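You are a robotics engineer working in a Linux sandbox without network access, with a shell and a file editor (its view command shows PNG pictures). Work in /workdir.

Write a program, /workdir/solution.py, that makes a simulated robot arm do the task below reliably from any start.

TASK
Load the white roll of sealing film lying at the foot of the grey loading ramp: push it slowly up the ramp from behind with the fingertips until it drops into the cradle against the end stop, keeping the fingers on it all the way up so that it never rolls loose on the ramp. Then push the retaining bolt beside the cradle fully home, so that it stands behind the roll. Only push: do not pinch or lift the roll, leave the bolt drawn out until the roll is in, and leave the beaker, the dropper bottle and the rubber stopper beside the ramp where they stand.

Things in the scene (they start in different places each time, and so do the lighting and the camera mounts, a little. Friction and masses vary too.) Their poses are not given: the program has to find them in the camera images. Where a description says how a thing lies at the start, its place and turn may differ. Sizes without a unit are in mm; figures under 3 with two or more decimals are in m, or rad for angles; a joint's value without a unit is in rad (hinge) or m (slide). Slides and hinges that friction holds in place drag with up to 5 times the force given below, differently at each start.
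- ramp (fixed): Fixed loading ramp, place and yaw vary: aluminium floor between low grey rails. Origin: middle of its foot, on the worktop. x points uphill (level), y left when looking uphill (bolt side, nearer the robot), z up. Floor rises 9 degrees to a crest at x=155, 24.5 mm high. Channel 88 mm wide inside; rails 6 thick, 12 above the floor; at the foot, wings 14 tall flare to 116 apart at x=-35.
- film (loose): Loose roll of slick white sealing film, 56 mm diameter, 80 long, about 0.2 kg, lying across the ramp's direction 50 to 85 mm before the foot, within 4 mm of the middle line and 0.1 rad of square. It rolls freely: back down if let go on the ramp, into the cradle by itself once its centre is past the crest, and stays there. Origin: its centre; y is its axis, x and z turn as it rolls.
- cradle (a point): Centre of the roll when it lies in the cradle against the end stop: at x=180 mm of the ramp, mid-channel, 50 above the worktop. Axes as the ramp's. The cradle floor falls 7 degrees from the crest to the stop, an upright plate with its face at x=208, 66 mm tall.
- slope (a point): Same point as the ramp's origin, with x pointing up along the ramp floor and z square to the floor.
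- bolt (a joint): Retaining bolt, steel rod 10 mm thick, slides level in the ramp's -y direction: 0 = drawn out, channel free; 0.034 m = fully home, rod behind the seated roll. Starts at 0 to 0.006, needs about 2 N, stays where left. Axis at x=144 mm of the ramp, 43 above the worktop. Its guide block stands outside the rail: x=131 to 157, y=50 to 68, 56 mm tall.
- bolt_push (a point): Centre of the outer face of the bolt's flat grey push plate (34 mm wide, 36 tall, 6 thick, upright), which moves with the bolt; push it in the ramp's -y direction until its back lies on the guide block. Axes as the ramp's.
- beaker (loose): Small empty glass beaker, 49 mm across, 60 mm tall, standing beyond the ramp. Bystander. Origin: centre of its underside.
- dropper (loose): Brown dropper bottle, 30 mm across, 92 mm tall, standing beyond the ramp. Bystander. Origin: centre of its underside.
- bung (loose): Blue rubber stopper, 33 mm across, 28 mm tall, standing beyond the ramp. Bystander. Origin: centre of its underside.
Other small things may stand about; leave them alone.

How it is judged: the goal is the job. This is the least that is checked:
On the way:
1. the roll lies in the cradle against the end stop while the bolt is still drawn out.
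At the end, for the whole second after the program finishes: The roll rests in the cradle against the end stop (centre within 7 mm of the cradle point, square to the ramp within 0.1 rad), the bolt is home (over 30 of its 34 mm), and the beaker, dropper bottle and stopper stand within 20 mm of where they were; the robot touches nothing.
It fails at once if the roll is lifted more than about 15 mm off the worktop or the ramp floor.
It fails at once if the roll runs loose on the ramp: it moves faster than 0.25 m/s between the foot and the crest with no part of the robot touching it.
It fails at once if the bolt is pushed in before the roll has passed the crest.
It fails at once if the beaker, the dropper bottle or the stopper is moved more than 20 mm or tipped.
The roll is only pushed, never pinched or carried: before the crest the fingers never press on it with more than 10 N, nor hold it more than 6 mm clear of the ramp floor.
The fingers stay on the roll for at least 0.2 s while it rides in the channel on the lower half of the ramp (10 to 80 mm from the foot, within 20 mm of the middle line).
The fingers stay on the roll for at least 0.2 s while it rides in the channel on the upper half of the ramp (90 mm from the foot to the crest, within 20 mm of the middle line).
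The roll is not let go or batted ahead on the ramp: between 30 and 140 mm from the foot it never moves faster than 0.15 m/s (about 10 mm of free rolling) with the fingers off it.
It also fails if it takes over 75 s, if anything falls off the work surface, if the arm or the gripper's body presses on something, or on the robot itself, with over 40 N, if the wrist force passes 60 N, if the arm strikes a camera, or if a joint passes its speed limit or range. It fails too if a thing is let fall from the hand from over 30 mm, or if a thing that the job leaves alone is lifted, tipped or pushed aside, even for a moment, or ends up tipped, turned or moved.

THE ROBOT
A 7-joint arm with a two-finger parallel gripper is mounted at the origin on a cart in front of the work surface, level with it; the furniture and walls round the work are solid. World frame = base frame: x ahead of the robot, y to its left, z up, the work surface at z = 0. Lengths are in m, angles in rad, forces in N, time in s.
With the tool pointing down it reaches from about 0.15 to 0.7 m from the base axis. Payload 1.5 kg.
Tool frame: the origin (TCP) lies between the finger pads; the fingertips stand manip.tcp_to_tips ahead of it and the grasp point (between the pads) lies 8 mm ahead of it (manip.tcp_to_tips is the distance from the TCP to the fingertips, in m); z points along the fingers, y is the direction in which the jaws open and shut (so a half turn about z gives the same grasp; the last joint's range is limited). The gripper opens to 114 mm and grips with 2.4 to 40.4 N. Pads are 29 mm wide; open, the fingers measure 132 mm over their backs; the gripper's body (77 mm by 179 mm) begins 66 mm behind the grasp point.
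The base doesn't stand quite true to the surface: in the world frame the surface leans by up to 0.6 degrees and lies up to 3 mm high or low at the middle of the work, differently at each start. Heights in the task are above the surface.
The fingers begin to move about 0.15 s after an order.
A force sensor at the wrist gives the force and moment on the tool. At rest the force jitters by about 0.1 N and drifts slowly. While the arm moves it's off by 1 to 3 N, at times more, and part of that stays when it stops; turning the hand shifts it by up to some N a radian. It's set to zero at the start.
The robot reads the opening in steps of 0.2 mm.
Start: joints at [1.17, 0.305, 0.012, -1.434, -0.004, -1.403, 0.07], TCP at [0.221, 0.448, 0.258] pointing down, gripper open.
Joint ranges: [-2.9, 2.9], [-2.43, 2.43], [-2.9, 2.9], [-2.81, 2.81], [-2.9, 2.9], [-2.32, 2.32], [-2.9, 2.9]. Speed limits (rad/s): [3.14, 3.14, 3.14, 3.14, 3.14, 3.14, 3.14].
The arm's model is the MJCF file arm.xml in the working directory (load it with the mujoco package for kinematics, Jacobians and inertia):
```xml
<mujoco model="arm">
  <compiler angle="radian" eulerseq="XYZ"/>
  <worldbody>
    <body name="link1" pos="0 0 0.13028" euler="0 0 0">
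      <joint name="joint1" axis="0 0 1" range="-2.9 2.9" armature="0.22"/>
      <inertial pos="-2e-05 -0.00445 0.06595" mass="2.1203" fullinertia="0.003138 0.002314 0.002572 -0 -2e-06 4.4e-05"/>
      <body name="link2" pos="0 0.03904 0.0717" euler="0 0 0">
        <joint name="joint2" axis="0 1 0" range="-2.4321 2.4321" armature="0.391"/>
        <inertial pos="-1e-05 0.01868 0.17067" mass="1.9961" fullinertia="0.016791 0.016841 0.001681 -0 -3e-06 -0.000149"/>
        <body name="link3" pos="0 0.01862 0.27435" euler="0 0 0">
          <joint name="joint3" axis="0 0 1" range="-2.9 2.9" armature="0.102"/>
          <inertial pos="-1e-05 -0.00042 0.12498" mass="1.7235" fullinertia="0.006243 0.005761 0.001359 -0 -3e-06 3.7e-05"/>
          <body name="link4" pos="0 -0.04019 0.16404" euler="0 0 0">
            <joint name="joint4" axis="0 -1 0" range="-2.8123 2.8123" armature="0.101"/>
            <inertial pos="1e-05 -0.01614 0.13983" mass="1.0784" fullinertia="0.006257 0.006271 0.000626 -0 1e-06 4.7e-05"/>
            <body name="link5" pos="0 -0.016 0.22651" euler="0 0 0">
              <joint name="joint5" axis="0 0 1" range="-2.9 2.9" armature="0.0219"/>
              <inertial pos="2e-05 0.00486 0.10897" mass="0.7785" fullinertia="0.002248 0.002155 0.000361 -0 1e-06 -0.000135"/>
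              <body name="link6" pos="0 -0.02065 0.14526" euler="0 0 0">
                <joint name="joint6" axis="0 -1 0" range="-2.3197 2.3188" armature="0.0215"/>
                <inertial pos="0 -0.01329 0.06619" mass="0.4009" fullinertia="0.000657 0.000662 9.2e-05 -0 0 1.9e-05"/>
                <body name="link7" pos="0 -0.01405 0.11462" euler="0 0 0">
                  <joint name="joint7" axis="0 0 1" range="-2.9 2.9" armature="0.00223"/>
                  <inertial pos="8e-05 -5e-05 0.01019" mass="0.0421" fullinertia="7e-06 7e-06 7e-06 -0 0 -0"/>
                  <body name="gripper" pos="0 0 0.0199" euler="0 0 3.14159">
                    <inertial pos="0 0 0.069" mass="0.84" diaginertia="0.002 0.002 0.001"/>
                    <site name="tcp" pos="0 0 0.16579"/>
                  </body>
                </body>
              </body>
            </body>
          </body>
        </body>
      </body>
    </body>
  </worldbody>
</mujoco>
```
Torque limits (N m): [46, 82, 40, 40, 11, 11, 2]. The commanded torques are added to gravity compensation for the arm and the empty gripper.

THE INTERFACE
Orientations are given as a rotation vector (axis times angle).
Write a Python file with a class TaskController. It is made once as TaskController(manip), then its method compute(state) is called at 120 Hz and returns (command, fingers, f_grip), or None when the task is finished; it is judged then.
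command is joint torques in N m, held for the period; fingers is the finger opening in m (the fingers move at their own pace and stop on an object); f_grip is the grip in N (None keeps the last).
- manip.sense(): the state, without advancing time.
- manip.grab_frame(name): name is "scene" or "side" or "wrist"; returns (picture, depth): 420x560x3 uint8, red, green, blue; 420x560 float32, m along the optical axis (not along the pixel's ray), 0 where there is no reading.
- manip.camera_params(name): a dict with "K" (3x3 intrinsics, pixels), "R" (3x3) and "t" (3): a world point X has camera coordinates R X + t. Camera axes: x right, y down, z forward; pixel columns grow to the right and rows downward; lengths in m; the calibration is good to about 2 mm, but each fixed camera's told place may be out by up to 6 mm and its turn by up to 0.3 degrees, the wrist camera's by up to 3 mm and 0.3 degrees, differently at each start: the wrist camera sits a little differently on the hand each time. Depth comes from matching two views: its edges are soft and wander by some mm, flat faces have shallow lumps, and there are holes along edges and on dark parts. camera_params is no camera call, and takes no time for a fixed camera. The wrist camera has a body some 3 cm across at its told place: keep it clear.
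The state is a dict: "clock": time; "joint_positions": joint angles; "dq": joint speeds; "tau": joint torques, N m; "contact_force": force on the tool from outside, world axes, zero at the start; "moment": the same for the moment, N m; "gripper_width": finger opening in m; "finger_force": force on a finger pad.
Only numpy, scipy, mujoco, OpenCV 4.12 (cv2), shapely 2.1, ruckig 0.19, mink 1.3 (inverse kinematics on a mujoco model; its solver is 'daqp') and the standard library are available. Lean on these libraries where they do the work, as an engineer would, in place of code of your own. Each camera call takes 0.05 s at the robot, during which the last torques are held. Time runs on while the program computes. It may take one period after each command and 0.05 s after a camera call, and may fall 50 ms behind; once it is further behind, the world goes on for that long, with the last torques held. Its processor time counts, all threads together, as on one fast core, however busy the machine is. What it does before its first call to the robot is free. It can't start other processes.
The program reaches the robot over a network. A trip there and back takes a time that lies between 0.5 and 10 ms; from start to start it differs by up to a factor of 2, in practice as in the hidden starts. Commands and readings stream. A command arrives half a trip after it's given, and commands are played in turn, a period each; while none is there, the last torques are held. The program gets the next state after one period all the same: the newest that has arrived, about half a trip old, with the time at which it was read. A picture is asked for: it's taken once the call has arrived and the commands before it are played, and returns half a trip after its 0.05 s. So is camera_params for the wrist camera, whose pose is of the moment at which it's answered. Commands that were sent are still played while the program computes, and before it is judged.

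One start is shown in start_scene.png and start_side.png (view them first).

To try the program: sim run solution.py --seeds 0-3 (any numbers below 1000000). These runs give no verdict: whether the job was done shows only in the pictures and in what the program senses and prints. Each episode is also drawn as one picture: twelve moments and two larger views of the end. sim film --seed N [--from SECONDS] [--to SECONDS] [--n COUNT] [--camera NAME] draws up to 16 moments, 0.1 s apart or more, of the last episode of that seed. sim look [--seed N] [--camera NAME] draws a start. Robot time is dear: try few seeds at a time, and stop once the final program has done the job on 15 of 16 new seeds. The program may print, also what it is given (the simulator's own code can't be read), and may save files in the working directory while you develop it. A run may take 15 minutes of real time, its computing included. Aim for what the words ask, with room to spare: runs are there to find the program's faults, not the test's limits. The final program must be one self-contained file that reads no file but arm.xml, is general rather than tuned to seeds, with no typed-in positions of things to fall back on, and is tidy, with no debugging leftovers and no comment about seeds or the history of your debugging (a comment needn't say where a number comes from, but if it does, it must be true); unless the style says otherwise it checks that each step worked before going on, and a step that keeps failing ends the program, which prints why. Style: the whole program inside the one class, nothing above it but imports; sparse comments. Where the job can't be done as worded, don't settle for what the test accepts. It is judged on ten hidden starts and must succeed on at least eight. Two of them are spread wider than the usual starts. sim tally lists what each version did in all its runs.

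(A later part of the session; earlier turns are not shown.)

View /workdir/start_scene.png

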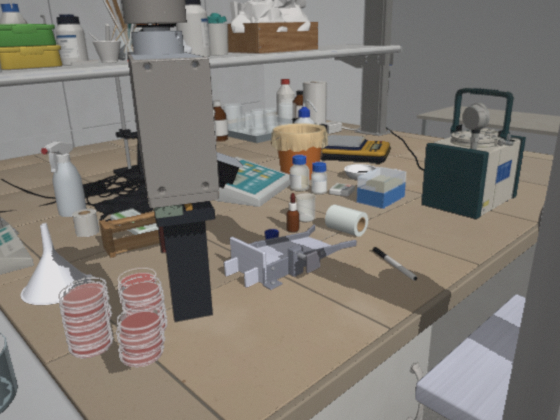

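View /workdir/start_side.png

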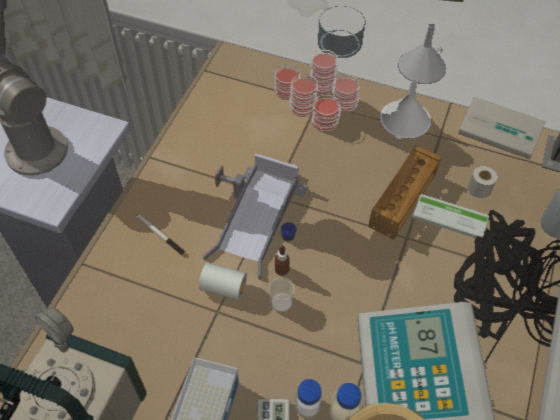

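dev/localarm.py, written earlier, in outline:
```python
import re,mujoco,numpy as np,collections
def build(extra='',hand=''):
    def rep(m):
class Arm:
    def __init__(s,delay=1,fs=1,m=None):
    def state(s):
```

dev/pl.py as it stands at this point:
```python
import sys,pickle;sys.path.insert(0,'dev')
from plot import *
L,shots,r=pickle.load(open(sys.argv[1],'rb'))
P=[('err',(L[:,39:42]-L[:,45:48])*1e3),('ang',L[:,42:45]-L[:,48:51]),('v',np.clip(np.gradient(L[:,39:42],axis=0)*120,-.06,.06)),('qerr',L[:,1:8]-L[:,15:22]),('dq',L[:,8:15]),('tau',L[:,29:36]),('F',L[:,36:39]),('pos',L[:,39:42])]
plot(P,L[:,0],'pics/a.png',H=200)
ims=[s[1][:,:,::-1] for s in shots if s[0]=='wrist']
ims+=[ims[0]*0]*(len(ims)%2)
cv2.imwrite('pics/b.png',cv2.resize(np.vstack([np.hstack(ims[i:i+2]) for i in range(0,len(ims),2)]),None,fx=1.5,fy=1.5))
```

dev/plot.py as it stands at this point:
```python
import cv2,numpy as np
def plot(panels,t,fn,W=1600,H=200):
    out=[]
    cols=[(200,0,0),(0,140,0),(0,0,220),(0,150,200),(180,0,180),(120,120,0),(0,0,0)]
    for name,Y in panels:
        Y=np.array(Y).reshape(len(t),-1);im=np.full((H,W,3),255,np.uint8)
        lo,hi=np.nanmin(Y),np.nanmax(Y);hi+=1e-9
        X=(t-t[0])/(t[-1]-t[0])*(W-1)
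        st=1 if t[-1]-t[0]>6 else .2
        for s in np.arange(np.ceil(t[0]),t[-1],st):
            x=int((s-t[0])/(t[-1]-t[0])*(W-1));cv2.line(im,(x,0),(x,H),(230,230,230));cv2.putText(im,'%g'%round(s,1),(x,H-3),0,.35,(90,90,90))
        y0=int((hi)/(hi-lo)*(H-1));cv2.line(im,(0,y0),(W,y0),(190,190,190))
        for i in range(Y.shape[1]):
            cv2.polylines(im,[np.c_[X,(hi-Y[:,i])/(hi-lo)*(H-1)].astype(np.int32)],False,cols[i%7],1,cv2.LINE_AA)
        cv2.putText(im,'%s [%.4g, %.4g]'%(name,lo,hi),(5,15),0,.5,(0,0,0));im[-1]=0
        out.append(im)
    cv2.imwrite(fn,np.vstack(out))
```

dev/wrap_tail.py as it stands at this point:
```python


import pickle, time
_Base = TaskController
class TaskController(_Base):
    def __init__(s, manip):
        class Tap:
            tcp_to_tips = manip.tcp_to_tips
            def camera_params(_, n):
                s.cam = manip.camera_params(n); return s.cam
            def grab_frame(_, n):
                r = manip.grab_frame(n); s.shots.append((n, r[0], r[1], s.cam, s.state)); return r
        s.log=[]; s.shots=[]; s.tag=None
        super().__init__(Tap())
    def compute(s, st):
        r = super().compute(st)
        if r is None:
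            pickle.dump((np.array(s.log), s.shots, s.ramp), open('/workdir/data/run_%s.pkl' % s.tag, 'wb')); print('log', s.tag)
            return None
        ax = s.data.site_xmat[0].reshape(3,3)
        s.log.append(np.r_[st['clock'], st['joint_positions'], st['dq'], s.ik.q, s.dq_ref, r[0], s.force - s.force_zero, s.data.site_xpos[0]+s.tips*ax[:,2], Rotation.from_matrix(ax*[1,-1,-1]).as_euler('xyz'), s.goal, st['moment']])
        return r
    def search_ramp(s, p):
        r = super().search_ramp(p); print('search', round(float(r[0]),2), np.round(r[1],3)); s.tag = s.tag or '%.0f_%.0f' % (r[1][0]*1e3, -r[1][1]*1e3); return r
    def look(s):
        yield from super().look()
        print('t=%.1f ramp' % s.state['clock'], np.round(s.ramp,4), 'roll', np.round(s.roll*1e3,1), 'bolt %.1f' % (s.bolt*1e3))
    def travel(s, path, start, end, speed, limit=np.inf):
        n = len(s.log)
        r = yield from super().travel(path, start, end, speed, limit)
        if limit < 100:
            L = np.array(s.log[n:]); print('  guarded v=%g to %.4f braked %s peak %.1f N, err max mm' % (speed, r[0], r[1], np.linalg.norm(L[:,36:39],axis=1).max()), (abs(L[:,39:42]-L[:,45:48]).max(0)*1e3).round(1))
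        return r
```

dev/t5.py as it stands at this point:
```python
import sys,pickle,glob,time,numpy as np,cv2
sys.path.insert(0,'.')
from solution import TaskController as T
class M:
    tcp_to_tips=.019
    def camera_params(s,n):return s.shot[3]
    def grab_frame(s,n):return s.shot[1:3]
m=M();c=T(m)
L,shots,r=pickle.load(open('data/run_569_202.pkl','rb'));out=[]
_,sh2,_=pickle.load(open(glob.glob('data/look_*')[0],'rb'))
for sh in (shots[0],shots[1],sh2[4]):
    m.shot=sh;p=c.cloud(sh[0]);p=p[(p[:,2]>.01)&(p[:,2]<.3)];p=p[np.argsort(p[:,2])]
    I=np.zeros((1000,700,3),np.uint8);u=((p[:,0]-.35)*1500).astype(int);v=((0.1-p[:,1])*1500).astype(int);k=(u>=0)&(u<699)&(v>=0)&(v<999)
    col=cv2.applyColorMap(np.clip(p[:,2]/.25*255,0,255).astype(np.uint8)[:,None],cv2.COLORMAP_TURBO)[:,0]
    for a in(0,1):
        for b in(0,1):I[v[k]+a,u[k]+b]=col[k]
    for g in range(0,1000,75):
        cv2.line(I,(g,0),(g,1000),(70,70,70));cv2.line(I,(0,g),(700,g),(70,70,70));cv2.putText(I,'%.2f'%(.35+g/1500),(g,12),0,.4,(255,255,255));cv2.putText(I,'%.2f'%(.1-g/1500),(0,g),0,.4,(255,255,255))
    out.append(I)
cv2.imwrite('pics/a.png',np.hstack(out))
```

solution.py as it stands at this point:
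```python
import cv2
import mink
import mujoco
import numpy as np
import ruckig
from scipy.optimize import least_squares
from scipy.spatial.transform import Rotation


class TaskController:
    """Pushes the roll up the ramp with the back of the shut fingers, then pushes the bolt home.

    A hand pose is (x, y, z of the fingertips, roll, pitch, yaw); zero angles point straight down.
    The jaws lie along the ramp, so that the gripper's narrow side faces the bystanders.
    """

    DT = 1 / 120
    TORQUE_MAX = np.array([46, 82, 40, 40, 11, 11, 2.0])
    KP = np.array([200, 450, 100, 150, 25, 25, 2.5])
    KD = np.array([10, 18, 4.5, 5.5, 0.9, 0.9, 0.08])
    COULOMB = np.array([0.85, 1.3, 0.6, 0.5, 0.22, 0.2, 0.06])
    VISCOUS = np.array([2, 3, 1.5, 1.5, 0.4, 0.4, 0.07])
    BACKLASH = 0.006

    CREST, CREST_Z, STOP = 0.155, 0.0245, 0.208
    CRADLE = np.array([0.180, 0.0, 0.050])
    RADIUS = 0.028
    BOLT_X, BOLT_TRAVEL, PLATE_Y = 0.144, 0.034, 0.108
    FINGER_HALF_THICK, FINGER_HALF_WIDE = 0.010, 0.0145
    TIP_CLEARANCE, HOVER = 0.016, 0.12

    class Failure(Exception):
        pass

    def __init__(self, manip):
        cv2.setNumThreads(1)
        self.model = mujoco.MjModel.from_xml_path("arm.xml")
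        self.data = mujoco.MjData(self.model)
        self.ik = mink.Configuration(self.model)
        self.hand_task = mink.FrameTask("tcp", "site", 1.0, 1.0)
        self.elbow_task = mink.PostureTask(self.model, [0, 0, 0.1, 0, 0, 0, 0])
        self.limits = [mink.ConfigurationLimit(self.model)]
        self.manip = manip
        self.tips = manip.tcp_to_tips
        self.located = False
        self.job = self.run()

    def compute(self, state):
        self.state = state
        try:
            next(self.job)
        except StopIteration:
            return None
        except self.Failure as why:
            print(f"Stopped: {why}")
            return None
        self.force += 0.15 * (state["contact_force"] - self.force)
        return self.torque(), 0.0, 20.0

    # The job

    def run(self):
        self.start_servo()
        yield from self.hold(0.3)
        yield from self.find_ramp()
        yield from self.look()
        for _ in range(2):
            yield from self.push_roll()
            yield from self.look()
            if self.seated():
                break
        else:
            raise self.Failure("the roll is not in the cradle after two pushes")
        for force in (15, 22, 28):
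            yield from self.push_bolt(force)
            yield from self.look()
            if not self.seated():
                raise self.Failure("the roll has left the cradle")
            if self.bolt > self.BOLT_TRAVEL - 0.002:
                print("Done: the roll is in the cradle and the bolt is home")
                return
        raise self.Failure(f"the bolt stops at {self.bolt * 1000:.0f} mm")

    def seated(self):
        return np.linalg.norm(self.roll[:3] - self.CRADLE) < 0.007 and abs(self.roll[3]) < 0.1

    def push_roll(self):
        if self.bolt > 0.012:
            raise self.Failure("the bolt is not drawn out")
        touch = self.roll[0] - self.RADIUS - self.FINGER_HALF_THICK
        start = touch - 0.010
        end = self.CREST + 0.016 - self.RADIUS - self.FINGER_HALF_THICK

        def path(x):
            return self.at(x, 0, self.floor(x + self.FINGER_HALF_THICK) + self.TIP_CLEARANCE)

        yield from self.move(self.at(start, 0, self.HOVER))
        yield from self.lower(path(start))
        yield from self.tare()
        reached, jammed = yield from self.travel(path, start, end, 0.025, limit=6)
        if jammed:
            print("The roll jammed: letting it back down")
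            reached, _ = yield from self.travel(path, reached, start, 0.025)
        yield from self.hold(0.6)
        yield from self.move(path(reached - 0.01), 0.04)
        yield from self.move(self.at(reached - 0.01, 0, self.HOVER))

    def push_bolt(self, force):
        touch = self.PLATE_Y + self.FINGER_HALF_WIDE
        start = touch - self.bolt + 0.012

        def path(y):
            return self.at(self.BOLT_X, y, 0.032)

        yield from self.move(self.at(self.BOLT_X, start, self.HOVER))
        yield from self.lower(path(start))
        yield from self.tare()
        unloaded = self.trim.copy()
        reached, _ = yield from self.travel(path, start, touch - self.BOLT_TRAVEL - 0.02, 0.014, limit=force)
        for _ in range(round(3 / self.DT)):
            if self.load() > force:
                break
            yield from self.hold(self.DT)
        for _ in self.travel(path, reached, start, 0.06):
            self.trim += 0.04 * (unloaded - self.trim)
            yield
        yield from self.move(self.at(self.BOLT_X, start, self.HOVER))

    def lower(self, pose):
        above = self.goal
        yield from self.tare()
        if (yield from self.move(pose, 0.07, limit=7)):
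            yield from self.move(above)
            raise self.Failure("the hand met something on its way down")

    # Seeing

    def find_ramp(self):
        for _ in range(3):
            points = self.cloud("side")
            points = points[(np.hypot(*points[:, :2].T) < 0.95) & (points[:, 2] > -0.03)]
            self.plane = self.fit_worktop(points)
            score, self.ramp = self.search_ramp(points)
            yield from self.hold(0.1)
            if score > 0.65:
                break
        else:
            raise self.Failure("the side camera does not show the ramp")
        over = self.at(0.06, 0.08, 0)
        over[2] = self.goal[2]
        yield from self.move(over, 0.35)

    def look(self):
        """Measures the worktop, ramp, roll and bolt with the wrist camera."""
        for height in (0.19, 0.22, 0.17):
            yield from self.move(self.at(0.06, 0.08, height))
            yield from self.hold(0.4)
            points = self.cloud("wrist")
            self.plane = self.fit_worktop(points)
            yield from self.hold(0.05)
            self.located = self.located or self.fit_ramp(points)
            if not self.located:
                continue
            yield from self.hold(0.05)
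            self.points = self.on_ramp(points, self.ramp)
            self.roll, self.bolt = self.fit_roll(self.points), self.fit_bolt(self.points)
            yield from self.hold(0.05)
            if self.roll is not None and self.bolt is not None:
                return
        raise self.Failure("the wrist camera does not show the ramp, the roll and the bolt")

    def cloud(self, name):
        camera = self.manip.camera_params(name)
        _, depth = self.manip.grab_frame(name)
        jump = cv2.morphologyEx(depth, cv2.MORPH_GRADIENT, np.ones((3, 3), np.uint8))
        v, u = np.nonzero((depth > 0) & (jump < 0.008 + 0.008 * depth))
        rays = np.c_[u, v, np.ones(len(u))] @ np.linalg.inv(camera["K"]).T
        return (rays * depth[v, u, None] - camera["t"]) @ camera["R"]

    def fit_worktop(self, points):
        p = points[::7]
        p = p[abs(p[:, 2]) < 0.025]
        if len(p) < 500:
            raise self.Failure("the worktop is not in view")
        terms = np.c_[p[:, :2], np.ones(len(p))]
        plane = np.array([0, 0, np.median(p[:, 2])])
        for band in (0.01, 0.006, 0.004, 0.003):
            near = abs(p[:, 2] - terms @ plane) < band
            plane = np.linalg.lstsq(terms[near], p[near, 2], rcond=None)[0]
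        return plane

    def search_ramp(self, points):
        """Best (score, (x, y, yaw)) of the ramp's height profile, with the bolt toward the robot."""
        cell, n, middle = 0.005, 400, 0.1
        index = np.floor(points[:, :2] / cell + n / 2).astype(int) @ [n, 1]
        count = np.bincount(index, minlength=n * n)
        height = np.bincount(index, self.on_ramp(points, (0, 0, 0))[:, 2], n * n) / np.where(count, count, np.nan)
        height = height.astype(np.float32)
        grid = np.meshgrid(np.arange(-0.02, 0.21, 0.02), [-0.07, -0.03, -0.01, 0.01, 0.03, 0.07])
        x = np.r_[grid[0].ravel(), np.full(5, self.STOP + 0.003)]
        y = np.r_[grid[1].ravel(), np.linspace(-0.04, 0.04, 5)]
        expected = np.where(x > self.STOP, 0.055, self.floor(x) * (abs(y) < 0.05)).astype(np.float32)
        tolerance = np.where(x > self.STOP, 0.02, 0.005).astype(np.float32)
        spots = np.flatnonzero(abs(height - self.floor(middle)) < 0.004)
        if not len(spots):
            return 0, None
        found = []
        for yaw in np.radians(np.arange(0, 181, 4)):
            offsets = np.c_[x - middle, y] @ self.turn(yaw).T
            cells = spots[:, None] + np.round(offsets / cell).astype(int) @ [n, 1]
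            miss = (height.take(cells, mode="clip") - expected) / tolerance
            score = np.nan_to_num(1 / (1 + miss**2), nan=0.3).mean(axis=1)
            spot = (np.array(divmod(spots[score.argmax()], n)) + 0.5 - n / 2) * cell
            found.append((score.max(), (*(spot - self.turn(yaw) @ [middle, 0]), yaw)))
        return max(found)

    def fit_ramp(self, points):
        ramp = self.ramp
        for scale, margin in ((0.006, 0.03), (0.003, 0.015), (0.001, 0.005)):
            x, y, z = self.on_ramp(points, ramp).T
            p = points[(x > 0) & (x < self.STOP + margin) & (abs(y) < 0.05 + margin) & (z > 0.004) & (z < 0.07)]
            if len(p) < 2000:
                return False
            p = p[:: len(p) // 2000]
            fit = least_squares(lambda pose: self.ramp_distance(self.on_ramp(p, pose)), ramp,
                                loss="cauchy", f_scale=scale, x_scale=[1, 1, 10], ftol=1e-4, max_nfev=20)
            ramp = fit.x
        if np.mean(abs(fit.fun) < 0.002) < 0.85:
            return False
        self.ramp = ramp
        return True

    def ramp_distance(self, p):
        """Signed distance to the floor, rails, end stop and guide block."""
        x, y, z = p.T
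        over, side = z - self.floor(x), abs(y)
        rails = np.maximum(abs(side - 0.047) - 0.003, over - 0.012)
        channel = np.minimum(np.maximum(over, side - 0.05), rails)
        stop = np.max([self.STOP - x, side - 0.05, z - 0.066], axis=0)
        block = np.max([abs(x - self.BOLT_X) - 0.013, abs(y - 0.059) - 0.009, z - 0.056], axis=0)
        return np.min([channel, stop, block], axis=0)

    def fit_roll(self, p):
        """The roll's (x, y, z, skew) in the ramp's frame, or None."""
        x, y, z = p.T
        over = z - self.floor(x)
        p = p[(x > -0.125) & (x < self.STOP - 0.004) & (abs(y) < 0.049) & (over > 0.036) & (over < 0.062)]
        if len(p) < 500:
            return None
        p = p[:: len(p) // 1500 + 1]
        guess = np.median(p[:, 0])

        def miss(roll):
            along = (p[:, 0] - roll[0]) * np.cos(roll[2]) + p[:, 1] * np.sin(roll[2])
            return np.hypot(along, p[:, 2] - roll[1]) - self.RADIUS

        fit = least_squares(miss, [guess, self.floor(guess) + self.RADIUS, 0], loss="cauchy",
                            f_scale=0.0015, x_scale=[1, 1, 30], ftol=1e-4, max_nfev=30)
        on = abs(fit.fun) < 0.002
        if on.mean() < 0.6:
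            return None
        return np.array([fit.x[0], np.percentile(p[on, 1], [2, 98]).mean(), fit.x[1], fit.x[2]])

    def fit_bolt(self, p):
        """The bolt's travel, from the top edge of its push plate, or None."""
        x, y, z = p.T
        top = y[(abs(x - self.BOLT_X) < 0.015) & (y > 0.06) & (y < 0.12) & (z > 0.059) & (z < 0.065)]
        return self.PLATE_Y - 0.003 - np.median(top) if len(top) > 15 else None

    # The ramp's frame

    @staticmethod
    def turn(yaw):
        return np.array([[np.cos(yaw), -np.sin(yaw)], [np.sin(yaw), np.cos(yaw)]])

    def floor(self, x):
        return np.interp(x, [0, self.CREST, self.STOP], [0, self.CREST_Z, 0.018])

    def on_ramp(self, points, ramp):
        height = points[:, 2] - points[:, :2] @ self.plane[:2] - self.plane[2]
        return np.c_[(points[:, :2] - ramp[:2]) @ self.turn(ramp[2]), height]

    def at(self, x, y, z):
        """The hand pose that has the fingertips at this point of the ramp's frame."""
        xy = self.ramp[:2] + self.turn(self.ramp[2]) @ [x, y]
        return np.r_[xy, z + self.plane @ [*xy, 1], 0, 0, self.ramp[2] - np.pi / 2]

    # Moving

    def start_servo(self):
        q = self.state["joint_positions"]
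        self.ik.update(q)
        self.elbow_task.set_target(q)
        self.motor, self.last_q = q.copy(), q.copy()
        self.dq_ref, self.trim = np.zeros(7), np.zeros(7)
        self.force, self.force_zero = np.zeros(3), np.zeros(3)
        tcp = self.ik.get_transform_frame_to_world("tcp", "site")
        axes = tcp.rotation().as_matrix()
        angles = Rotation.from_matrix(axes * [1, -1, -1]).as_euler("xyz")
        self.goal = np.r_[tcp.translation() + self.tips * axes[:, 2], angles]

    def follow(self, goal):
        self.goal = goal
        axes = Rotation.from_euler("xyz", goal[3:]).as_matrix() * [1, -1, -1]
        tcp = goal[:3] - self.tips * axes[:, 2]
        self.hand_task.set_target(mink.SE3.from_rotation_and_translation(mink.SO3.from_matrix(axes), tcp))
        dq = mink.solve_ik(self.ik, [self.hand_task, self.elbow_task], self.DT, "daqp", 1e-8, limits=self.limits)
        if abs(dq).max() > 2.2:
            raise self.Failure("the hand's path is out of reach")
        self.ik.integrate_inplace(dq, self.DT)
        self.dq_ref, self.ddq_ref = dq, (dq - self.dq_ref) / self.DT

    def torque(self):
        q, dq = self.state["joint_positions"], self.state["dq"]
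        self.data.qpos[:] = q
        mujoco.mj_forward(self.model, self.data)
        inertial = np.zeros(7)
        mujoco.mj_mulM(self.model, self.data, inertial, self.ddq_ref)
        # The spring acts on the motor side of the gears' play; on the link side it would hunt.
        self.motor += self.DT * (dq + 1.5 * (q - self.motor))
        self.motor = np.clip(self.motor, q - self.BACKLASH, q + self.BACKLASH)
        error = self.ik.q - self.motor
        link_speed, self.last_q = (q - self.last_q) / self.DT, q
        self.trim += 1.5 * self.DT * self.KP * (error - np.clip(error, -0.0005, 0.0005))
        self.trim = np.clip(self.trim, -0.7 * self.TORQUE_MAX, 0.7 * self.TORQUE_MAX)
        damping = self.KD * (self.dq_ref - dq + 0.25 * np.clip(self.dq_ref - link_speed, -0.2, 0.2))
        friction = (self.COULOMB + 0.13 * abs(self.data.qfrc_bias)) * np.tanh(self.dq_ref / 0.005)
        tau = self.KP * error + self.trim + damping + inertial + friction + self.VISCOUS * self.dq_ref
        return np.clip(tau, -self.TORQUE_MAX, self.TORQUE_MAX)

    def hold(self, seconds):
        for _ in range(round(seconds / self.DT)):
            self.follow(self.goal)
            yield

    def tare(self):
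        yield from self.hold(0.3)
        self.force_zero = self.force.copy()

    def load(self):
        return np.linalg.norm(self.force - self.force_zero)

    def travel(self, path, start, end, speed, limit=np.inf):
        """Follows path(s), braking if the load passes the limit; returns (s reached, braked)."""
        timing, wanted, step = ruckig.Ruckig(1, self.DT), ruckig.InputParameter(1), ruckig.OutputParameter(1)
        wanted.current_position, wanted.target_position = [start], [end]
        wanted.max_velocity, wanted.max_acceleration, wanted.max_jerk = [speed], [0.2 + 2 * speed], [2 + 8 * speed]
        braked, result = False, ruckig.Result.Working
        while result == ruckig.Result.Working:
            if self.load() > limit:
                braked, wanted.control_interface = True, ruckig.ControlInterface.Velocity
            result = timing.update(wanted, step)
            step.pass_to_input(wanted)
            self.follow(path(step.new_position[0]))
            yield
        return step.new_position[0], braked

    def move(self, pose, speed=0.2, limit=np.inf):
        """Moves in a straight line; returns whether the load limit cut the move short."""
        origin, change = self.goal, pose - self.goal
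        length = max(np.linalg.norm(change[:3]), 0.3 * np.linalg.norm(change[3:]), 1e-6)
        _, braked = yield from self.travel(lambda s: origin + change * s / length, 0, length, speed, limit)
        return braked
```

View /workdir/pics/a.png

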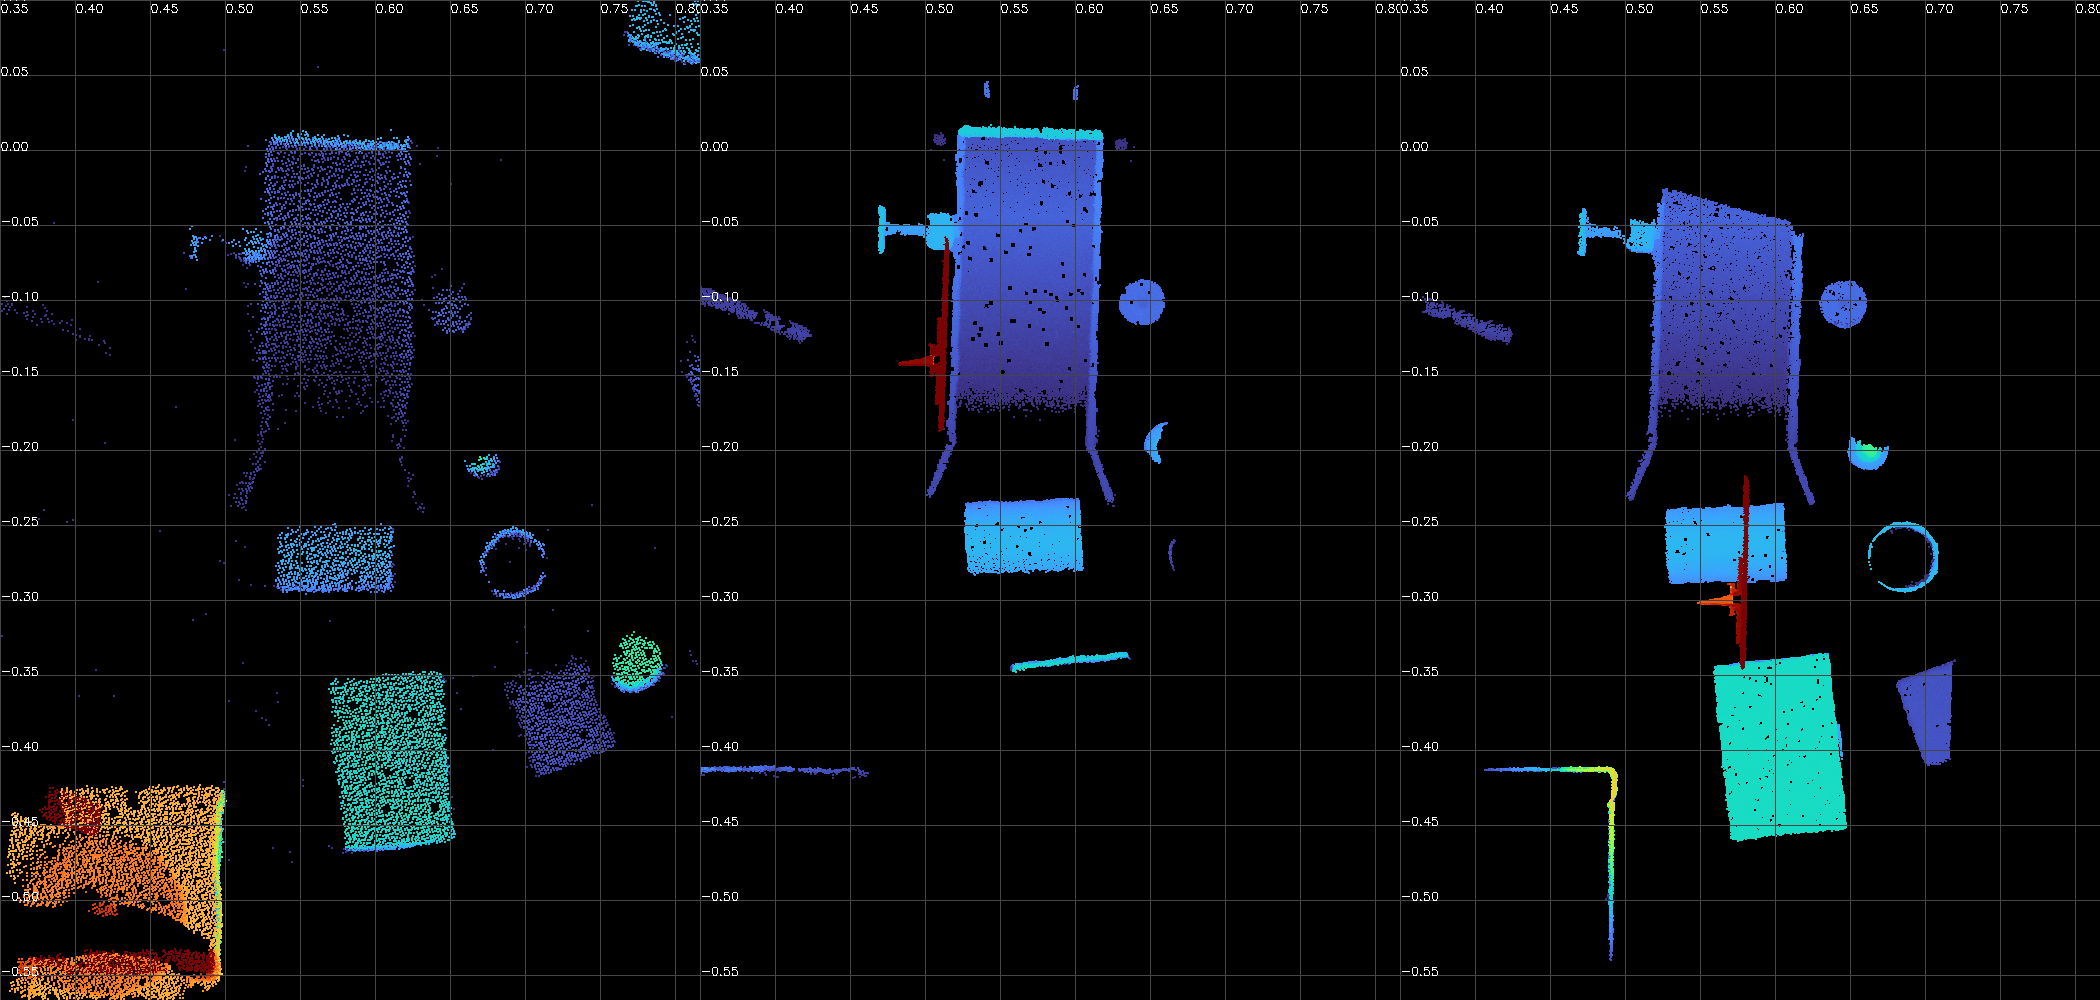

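```bash
cd /workdir; python - <<'E'
s=open('solution.py').read()
a=s.index("    def push_roll(");b=s.index("    # Seeing")
s=s[:a]+'''    def push_roll(self):
        if self.bolt > 0.012:
            raise self.Failure("the bolt is not drawn out")
        touch = self.roll[0] - self.RADIUS - self.FINGER_HALF_THICK
        start = max(touch - 0.010, self.obstacle_behind_roll() + self.FINGER_HALF_THICK + 0.006)
        if start > touch + 0.008:
            raise self.Failure("there is no room for the fingers behind the roll")
        end = self.CREST + 0.016 - self.RADIUS - self.FINGER_HALF_THICK

        def path(x):
            return self.at(x, 0, self.floor(x + self.FINGER_HALF_THICK) + self.TIP_CLEARANCE)

        yield from self.move(self.at(start, 0, self.HOVER))
        yield from self.lower(path(start))
        reached, jammed = yield from self.travel(path, start, end, 0.025, lambda: self.load() > 5)
        if jammed:
            print("The roll jammed: letting it back down")
            reached, _ = yield from self.travel(path, reached, min(reached, start + 0.01), 0.025)
        yield from self.hold(0.6)
        clear = max(reached - 0.01, start)
        yield from self.move(path(clear), 0.04)
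        yield from self.move(self.at(clear, 0, self.HOVER))

    def push_bolt(self, force):
        touch = self.PLATE_Y + self.FINGER_HALF_WIDE
        start = touch - self.bolt + 0.012
        inward = np.r_[self.turn(self.ramp[2]) @ [0, -1], 0]

        def path(y):
            return self.at(self.BOLT_X, y, 0.032)

        def stopped():
            return (self.force_zero - self.force) @ inward > force or self.load() > force + 10

        yield from self.move(self.at(self.BOLT_X, start, self.HOVER))
        yield from self.lower(path(start))
        # The arm is soft: a force along the bolt is built up for as long as the fingertips lag.
        for _ in self.travel(path, start, touch - self.BOLT_TRAVEL - 0.025, 0.012, stopped):
            lag = (self.goal[:3] - self.fingertips) @ inward
            self.shove = np.clip(self.shove @ inward + 1200 * self.DT * lag, 0, force) * inward
            yield
        for _ in self.move(path(start), 0.05):
            self.shove *= 0.96
            yield
        self.shove = np.zeros(3)
        yield from self.move(self.at(self.BOLT_X, start, self.HOVER))

    def lower(self, pose):
        above = self.goal
        yield from self.tare()
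        if (yield from self.move(pose, 0.045, lambda: self.load() > 6)):
            yield from self.move(above)
            raise self.Failure("the hand met something on its way down")
        yield from self.tare()

'''+s[b:]
s=s.replace('''    # The ramp's frame
''','''    def obstacle_behind_roll(self):
        """The ramp x of the nearest thing that stands where the fingers come down."""
        x, y, z = self.points.T
        behind = np.sort(x[(x < self.roll[0] - self.RADIUS - 0.004) & (abs(y) < 0.022) & (z > 0.01) & (z < 0.1)])
        return behind[-30] if len(behind) >= 30 else -np.inf

    # The ramp's frame
''')
s=s.replace('''        """The hand pose that has the fingertips at this point of the ramp's frame."""''','''        """The hand pose with the fingertips at this point of the ramp's frame, leaning at long reach."""''')
s=s.replace("        return np.r_[xy, z + self.plane @ [*xy, 1], 0, 0, self.ramp[2] - np.pi / 2]","        lean = np.clip(3 * (np.linalg.norm(xy) - 0.68), 0, 0.2)\n        return np.r_[xy, z + self.plane @ [*xy, 1], 0, -lean, self.ramp[2] - np.pi / 2]")
s=s.replace("self.force, self.force_zero = np.zeros(3), np.zeros(3)","self.force, self.force_zero, self.shove = np.zeros(3), np.zeros(3), np.zeros(3)")
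s=s.replace('''        inertial = np.zeros(7)
''','''        hand = self.data.site("tcp")
        self.fingertips = hand.xpos + self.tips * hand.xmat[2::3]
        jacobian, inertial = np.zeros((3, 7)), np.zeros(7)
        mujoco.mj_jac(self.model, self.data, jacobian, None, self.fingertips, self.model.body("gripper").id)
''')
s=s.replace("        tau = self.KP * error + self.trim + damping + inertial + friction + self.VISCOUS * self.dq_ref\n","        forward = inertial + friction + self.VISCOUS * self.dq_ref + self.shove @ jacobian\n        tau = self.KP * error + self.trim + damping + forward\n")
s=s.replace("-0.7 * self.TORQUE_MAX, 0.7 * self.TORQUE_MAX","-0.4 * self.TORQUE_MAX, 0.4 * self.TORQUE_MAX")
s=s.replace("speed, limit=np.inf):","speed, guard=None):").replace("speed=0.2, limit=np.inf","speed=0.2, guard=None").replace("if self.load() > limit:","if guard and guard():").replace("length, speed, limit)","length, speed, guard)")
s=s.replace("braking if the load passes the limit","braking once guard() is true").replace("whether the load limit cut","whether the guard cut")
s=s.replace("x > -0.125","x > -0.13").replace("self.BOLT_TRAVEL - 0.002:","self.BOLT_TRAVEL - 0.001:").replace("(15, 22, 28)","(15, 20, 25)")
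open('solution.py','w').write(s)
s=open('dev/wrap_tail.py').read()
s=s.replace("limit=np.inf","limit=None").replace("if limit < 100","if limit").replace("'bolt %.1f' % (s.bolt*1e3))","'bolt %.1f' % (s.bolt*1e3), 'wall %.3f' % s.obstacle_behind_roll())")
open('dev/wrap_tail.py','w').write(s)
E
cat > dev/t6.py <<'E'
import sys,pickle,glob,time,numpy as np
sys.path[:0]=['.','dev']
from solution import TaskController as T
from localarm import *
class M:
    tcp_to_tips=.019
    def camera_params(s,n):return s.shot[3]
    def grab_frame(s,n):return s.shot[1:3]
m=M();c=T(m)
L,shots,r=pickle.load(open('data/run_569_202.pkl','rb'))
m.shot=shots[1];p=c.cloud('wrist');c.plane=c.fit_worktop(p);q=c.on_ramp(p,r)
for dx in (0,.02,.03,.04):
    c.points=q.copy();c.points[(q[:,0]<-.12)&(q[:,2]>.005),0]+=dx;c.roll=c.fit_roll(c.points);print(dx,c.roll,c.obstacle_behind_roll())
class D(T):
    def find_ramp(s):
        s.plane=np.zeros(3);o=s.at(.06,.08,0);o[2]=s.goal[2];yield from s.move(o,.35)
    def look(s):
        yield from s.move(s.at(.06,.08,.19));s.n+=1;s.points=np.zeros((0,3))
        s.roll=np.array([-.09,0,.028,0]) if s.n==1 else np.r_[s.CRADLE,0];s.bolt=.034*(s.n==3)
def f(r):
    c=D(m);c.ramp=np.array(r);c.n=0;A=Arm(2);Q=[]
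    while True:
        u=c.compute(A.state())
        if u is None:break
        A.step(u[0]);Q.append(np.r_[c.ik.q,A.d.qvel[A.vi],(c.fingertips-c.goal[:3])*1e3])
    Q=np.array(Q);return r,'t %.1f'%A.d.time,'elbow',Q[:,3].max().round(2),'absq',abs(Q[:,:7]).max(0).round(2),'dq',abs(Q[:,7:14]).max().round(2),'err',abs(Q[:,14:]).max(0).round(1)
from multiprocessing import Pool
for o in Pool(4).map(f,[(.65,-.2,1.8),(.69,-.24,1.95),(.72,-.2,1.57),(.48,.05,1.95),(.48,-.24,1.2),(.45,.05,1.2),(.7,.05,1.2)]):print(*o)
E
OMP_NUM_THREADS=1 python dev/t6.py
```

```text
0 [-0.063041   -0.00372317  0.02782634  0.07487019] -0.14215308896615006
0.02 [-0.06311731 -0.00379605  0.02788466  0.07023699] -0.12215308896615006
0.03 [-0.06314363 -0.00379565  0.02789664  0.06926702] -0.11215308896615006
0.04 [-0.06319694 -0.00379524  0.02792212  0.06727073] -0.10215308896615005
Done: the roll is in the cradle and the bolt is home
Stopped: the hand's path is out of reach
Done: the roll is in the cradle and the bolt is home
Done: the roll is in the cradle and the bolt is home
Done: the roll is in the cradle and the bolt is home
Done: the roll is in the cradle and the bolt is home
Done: the roll is in the cradle and the bolt is home
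(0.65, -0.2, 1.8) t 36.5 elbow -0.79 absq [1.17 0.96 0.01 1.77 0.13 1.49 0.75] dq 0.86 err [5.2 5.3 3.6]
(0.69, -0.24, 1.95) t 5.1 elbow -0.21 absq [1.17 1.17 0.01 1.68 0.12 1.64 0.82] dq 2.15 err [5.2 5.2 3.6]
(0.72, -0.2, 1.57) t 36.6 elbow -0.61 absq [1.17 1.04 0.01 1.61 0.08 1.63 0.46] dq 0.97 err [5.5 5.6 3.6]
(0.48, 0.05, 1.95) t 35.7 elbow -1.43 absq [1.17 0.59 0.01 2.23 0.01 1.4  0.46] dq 0.93 err [5.1 4.8 2.4]
(0.48, -0.24, 1.2) t 36.3 elbow -1.43 absq [1.17 0.64 0.01 2.02 0.01 1.4  0.32] dq 1.0 err [4.9 5.1 3.4]
(0.45, 0.05, 1.2) t 35.8 elbow -1.43 absq [1.17 0.54 0.01 2.04 0.01 1.4  1.01] dq 0.69 err [5.  8.1 2.3]
(0.7, 0.05, 1.2) t 36.0 elbow -0.78 absq [1.17 0.96 0.01 1.46 0.15 1.64 0.79] dq 0.89 err [6.4 6.8 3.7]
```

```bash
cd /workdir; sed -i 's/- 0.68), 0, 0.2)/- 0.68), 0, 0.3)/' solution.py; cat solution.py dev/wrap_tail.py > dev/logged.py; sim run dev/logged.py --seeds 2-3; sim run dev/logged.py --seeds 12;  python dev/pl.py $(ls -t data/run_* | sed -n 2p)
```

View /workdir/pics/a.png

```text
seed 2: ran (37.46 s, 0.2 s of it while the program computed)
  peaks (forces smoothed over 0.04 s; joint_speed as a share of its limit): {'wrist_N': 20.2, 'joint_speed': 0.26}
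  printed:
    search 0.82 [ 0.637 -0.162  1.466]
    t=4.5 ramp [ 0.636  -0.1718  1.4495] roll [-62.9   1.1  27.7 -86.2] bolt 3.7 wall -0.164
      guarded v=0.045 to 0.1040 braked False peak 0.9 N, err max mm [1.2 0.6 2.3]
      guarded v=0.025 to 0.1330 braked False peak 2.2 N, err max mm [ 5.5 10.7  5.9]
    t=23.0 ramp [ 0.636  -0.1718  1.4495] roll [180.1  -3.9  49.3  -8.3] bolt 3.7 wall 0.147
      guarded v=0.045 to 0.0880 braked False peak 0.9 N, err max mm [2.2 0.6 2.3]
      guarded v=0.012 to 0.0720 braked True peak 19.1 N, err max mm [14.   2.5  1.3]
    t=36.1 ramp [ 0.636  -0.1718  1.4495] roll [180.1  -4.   49.3   2.8] bolt 35.2 wall 0.148
    Done: the roll is in the cradle and the bolt is home
    log 637_162
seed 3: ran (37.73 s)
  peaks (forces smoothed over 0.04 s; joint_speed as a share of its limit): {'wrist_N': 19.43, 'joint_speed': 0.27}
  printed:
    search 0.84 [ 0.566 -0.072  1.606]
    t=4.0 ramp [ 0.5565 -0.0677  1.6247] roll [-81.9  -1.1  28.1 -70. ] bolt 0.8 wall -inf
      guarded v=0.045 to 0.1040 braked False peak 0.8 N, err max mm [2.2 1.1 1.8]
      guarded v=0.025 to 0.1330 braked False peak 2.2 N, err max mm [5.6 9.1 4.2]
    t=23.2 ramp [ 0.5565 -0.0677  1.6247] roll [180.1  -3.8  49.7   1.1] bolt 1.2 wall 0.148
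      guarded v=0.045 to 0.0880 braked False peak 0.8 N, err max mm [2.4 1.  2. ]
      guarded v=0.012 to 0.0743 braked True peak 19.4 N, err max mm [13.9  1.8  1.1]
    t=36.4 ramp [ 0.5565 -0.0677  1.6247] roll [180.   -3.9  49.7   3.8] bolt 34.9 wall 0.147
    Done: the roll is in the cradle and the bolt is home
    log 566_72
seed 2 drawn, picture: /workdir/pics/film_12_2.png
seed 3 drawn, picture: /workdir/pics/film_12_3.png
2 run
seed 12: ran (36.34 s, 0.08 s of it while the program computed)
  peaks (forces smoothed over 0.04 s; joint_speed as a share of its limit): {'wrist_N': 18.01, 'joint_speed': 0.27}
  printed:
    search 0.8 [0.499 0.013 1.536]
    t=3.7 ramp [0.5054 0.016  1.4809] roll [-73.2  -2.7  27.8 -69.3] bolt 4.6 wall -inf
      guarded v=0.045 to 0.1040 braked False peak 1.0 N, err max mm [2.1 0.8 1.3]
      guarded v=0.025 to 0.1330 braked False peak 2.4 N, err max mm [4.6 9.2 2.6]
    t=22.6 ramp [0.5054 0.016  1.4809] roll [180.   -3.6  49.7  -1.8] bolt 4.6 wall 0.147
      guarded v=0.045 to 0.0880 braked False peak 0.8 N, err max mm [2.7 2.3 1.5]
      guarded v=0.012 to 0.0783 braked True peak 18.2 N, err max mm [10.8  2.8  1.2]
    t=35.0 ramp [0.5054 0.016  1.4809] roll [180.2  -3.6  49.7  -3.2] bolt 34.2 wall 0.148
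    Done: the roll is in the cradle and the bolt is home
    log 499_-13
seed 12 drawn, picture: /workdir/pics/film_13_12.png
1 run
```

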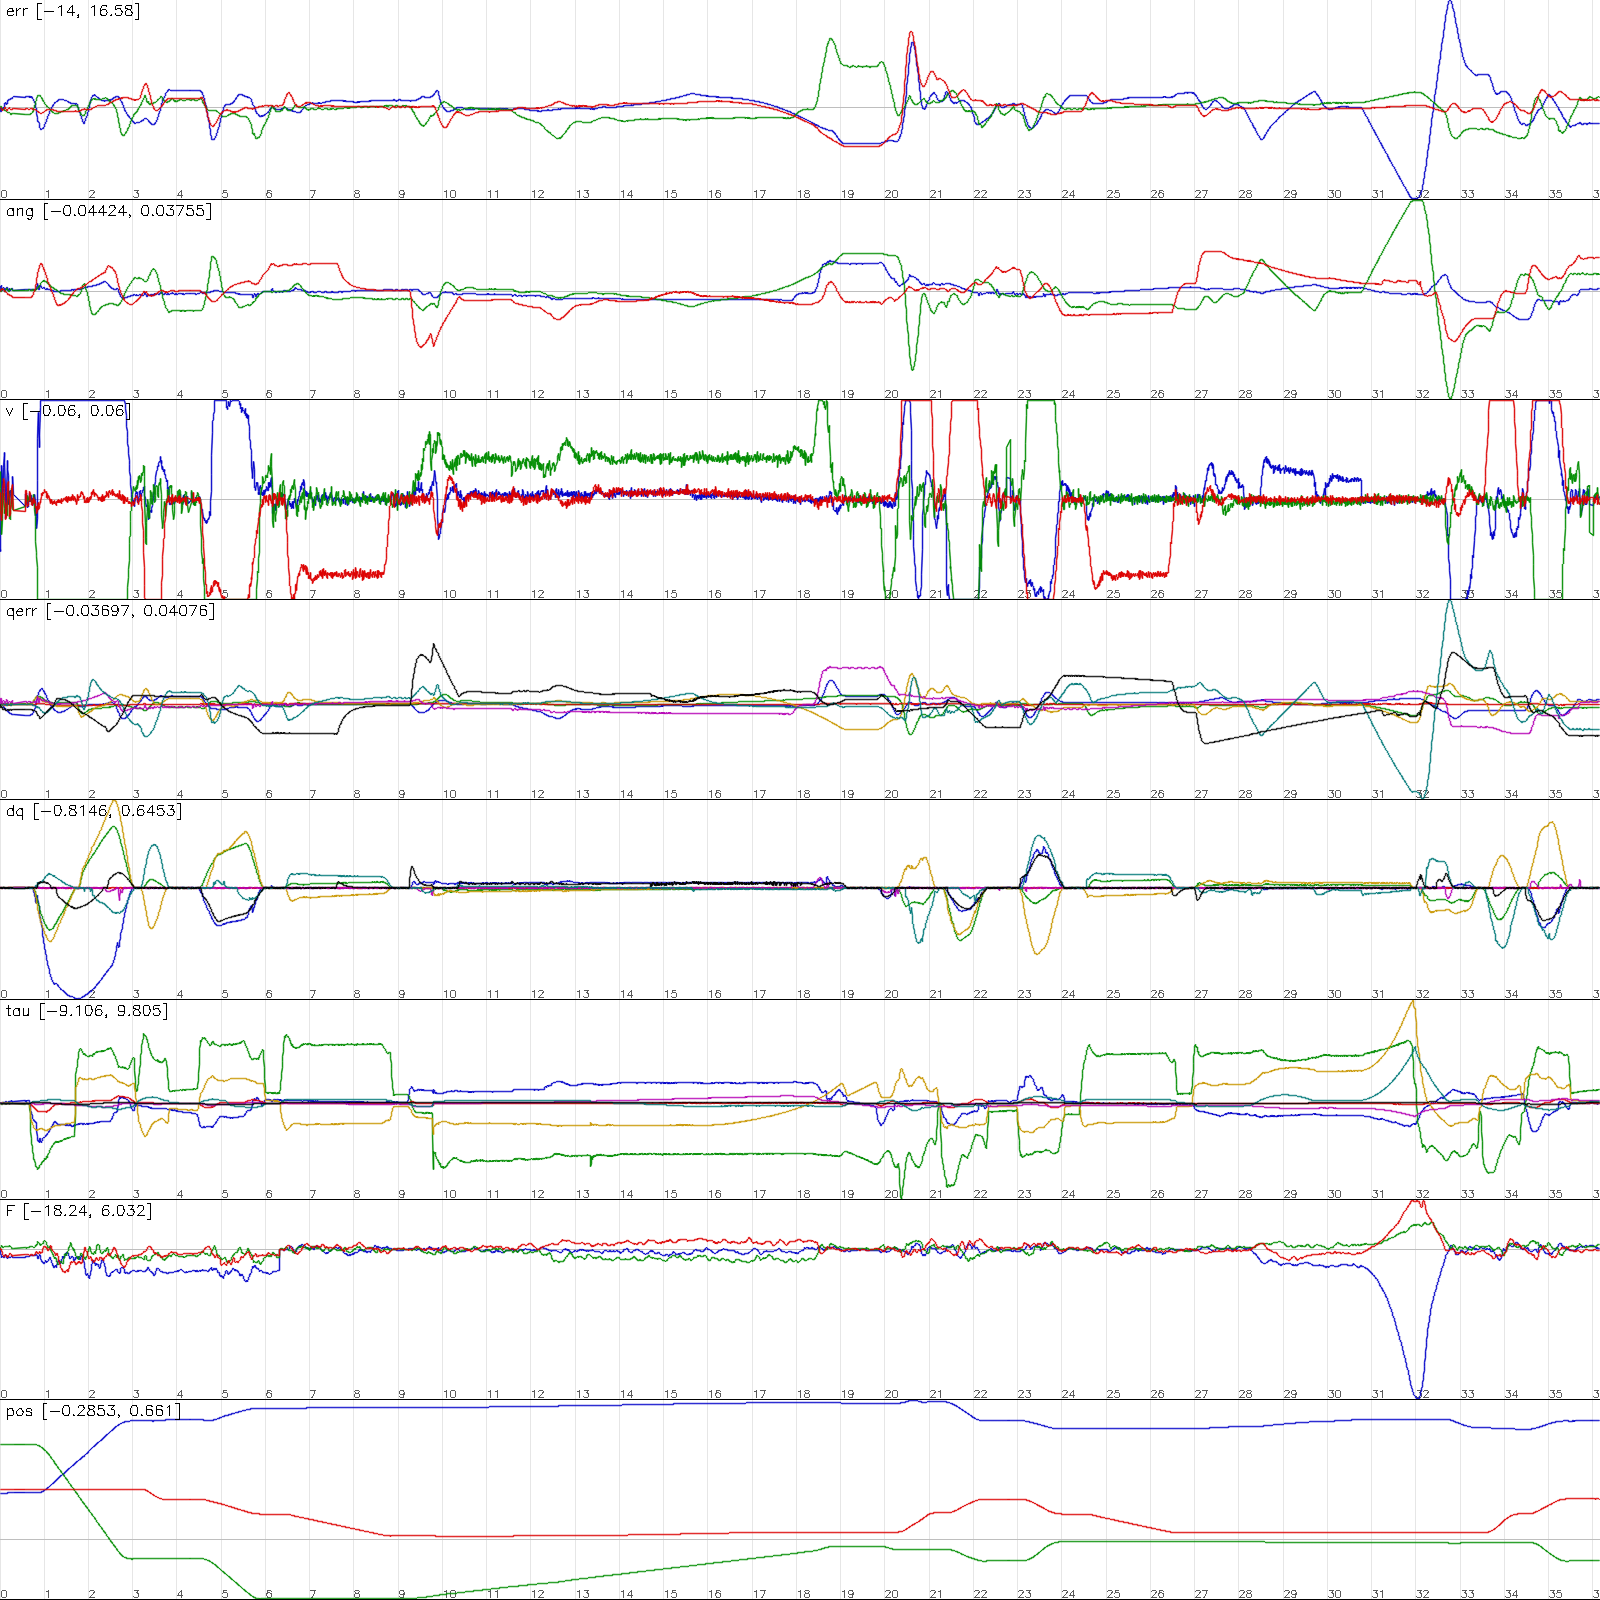

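```bash
cd /workdir; cat > dev/t7.py <<'E'
import sys,pickle,glob,numpy as np
sys.path[:0]=['.','dev']
from plot import *
import os
out=[]
for f in sorted(glob.glob('data/run_*'),key=os.path.getmtime)[-int(sys.argv[1]):]:
    L,sh,r=pickle.load(open(f,'rb'));c,s=np.cos(r[2]),np.sin(r[2]);R=np.array([[c,-s,0],[s,c,0],[0,0,1]])
    g=(L[:,45:48]-[r[0],r[1],0])@R;k=np.flatnonzero((abs(g[:,1])<1e-4)&(g[:,2]<.05));k=np.arange(k[0],k[-1])
    F=L[k,36:39]@R;E=(L[k,39:42]-L[k,45:48])@R*1e3;x=g[k,0]
    on=(x>.05)&(x<.105);off=x>.128
    P=(L[k,39:42]@R)[:,0];v=(P[6:]-P[:-6])*20;xs=x[3:-3];sl=(xs>-.03)&(xs<.108)
    print(f,'F on slope',(F[on].mean(0)-F[off].mean(0)).round(2),'zerr',E[:,2].min().round(1),'xerr',E[:,0].min().round(1),E[:,0].max().round(1),'yerr',abs(E[:,1]).max().round(1),'v on slope',v[sl].min().round(3),v[sl].max().round(3))
    plot([(f+' F',F),('err',E)],L[k,0],'/tmp/p.png',H=150);out.append(cv2.imread('/tmp/p.png'))
cv2.imwrite('pics/a.png',np.vstack(out[-6:]))
E
python dev/t7.py 4
```

View /workdir/pics/a.png

```text
data/run_569_202.pkl F on slope [-0.71  0.01  0.42] zerr -3.3 xerr -4.2 5.4 yerr 2.7 v on slope 0.022 0.033
data/run_566_72.pkl F on slope [-1.21  0.07  0.62] zerr -4.2 xerr -9.0 7.2 yerr 5.6 v on slope 0.022 0.04
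data/run_637_162.pkl F on slope [-1.35 -0.04  0.96] zerr -5.9 xerr -4.7 10.2 yerr 8.5 v on slope 0.019 0.036
data/run_499_-13.pkl F on slope [-1.67  0.05  0.83] zerr -2.3 xerr -7.7 9.1 yerr 4.4 v on slope 0.021 0.036
```

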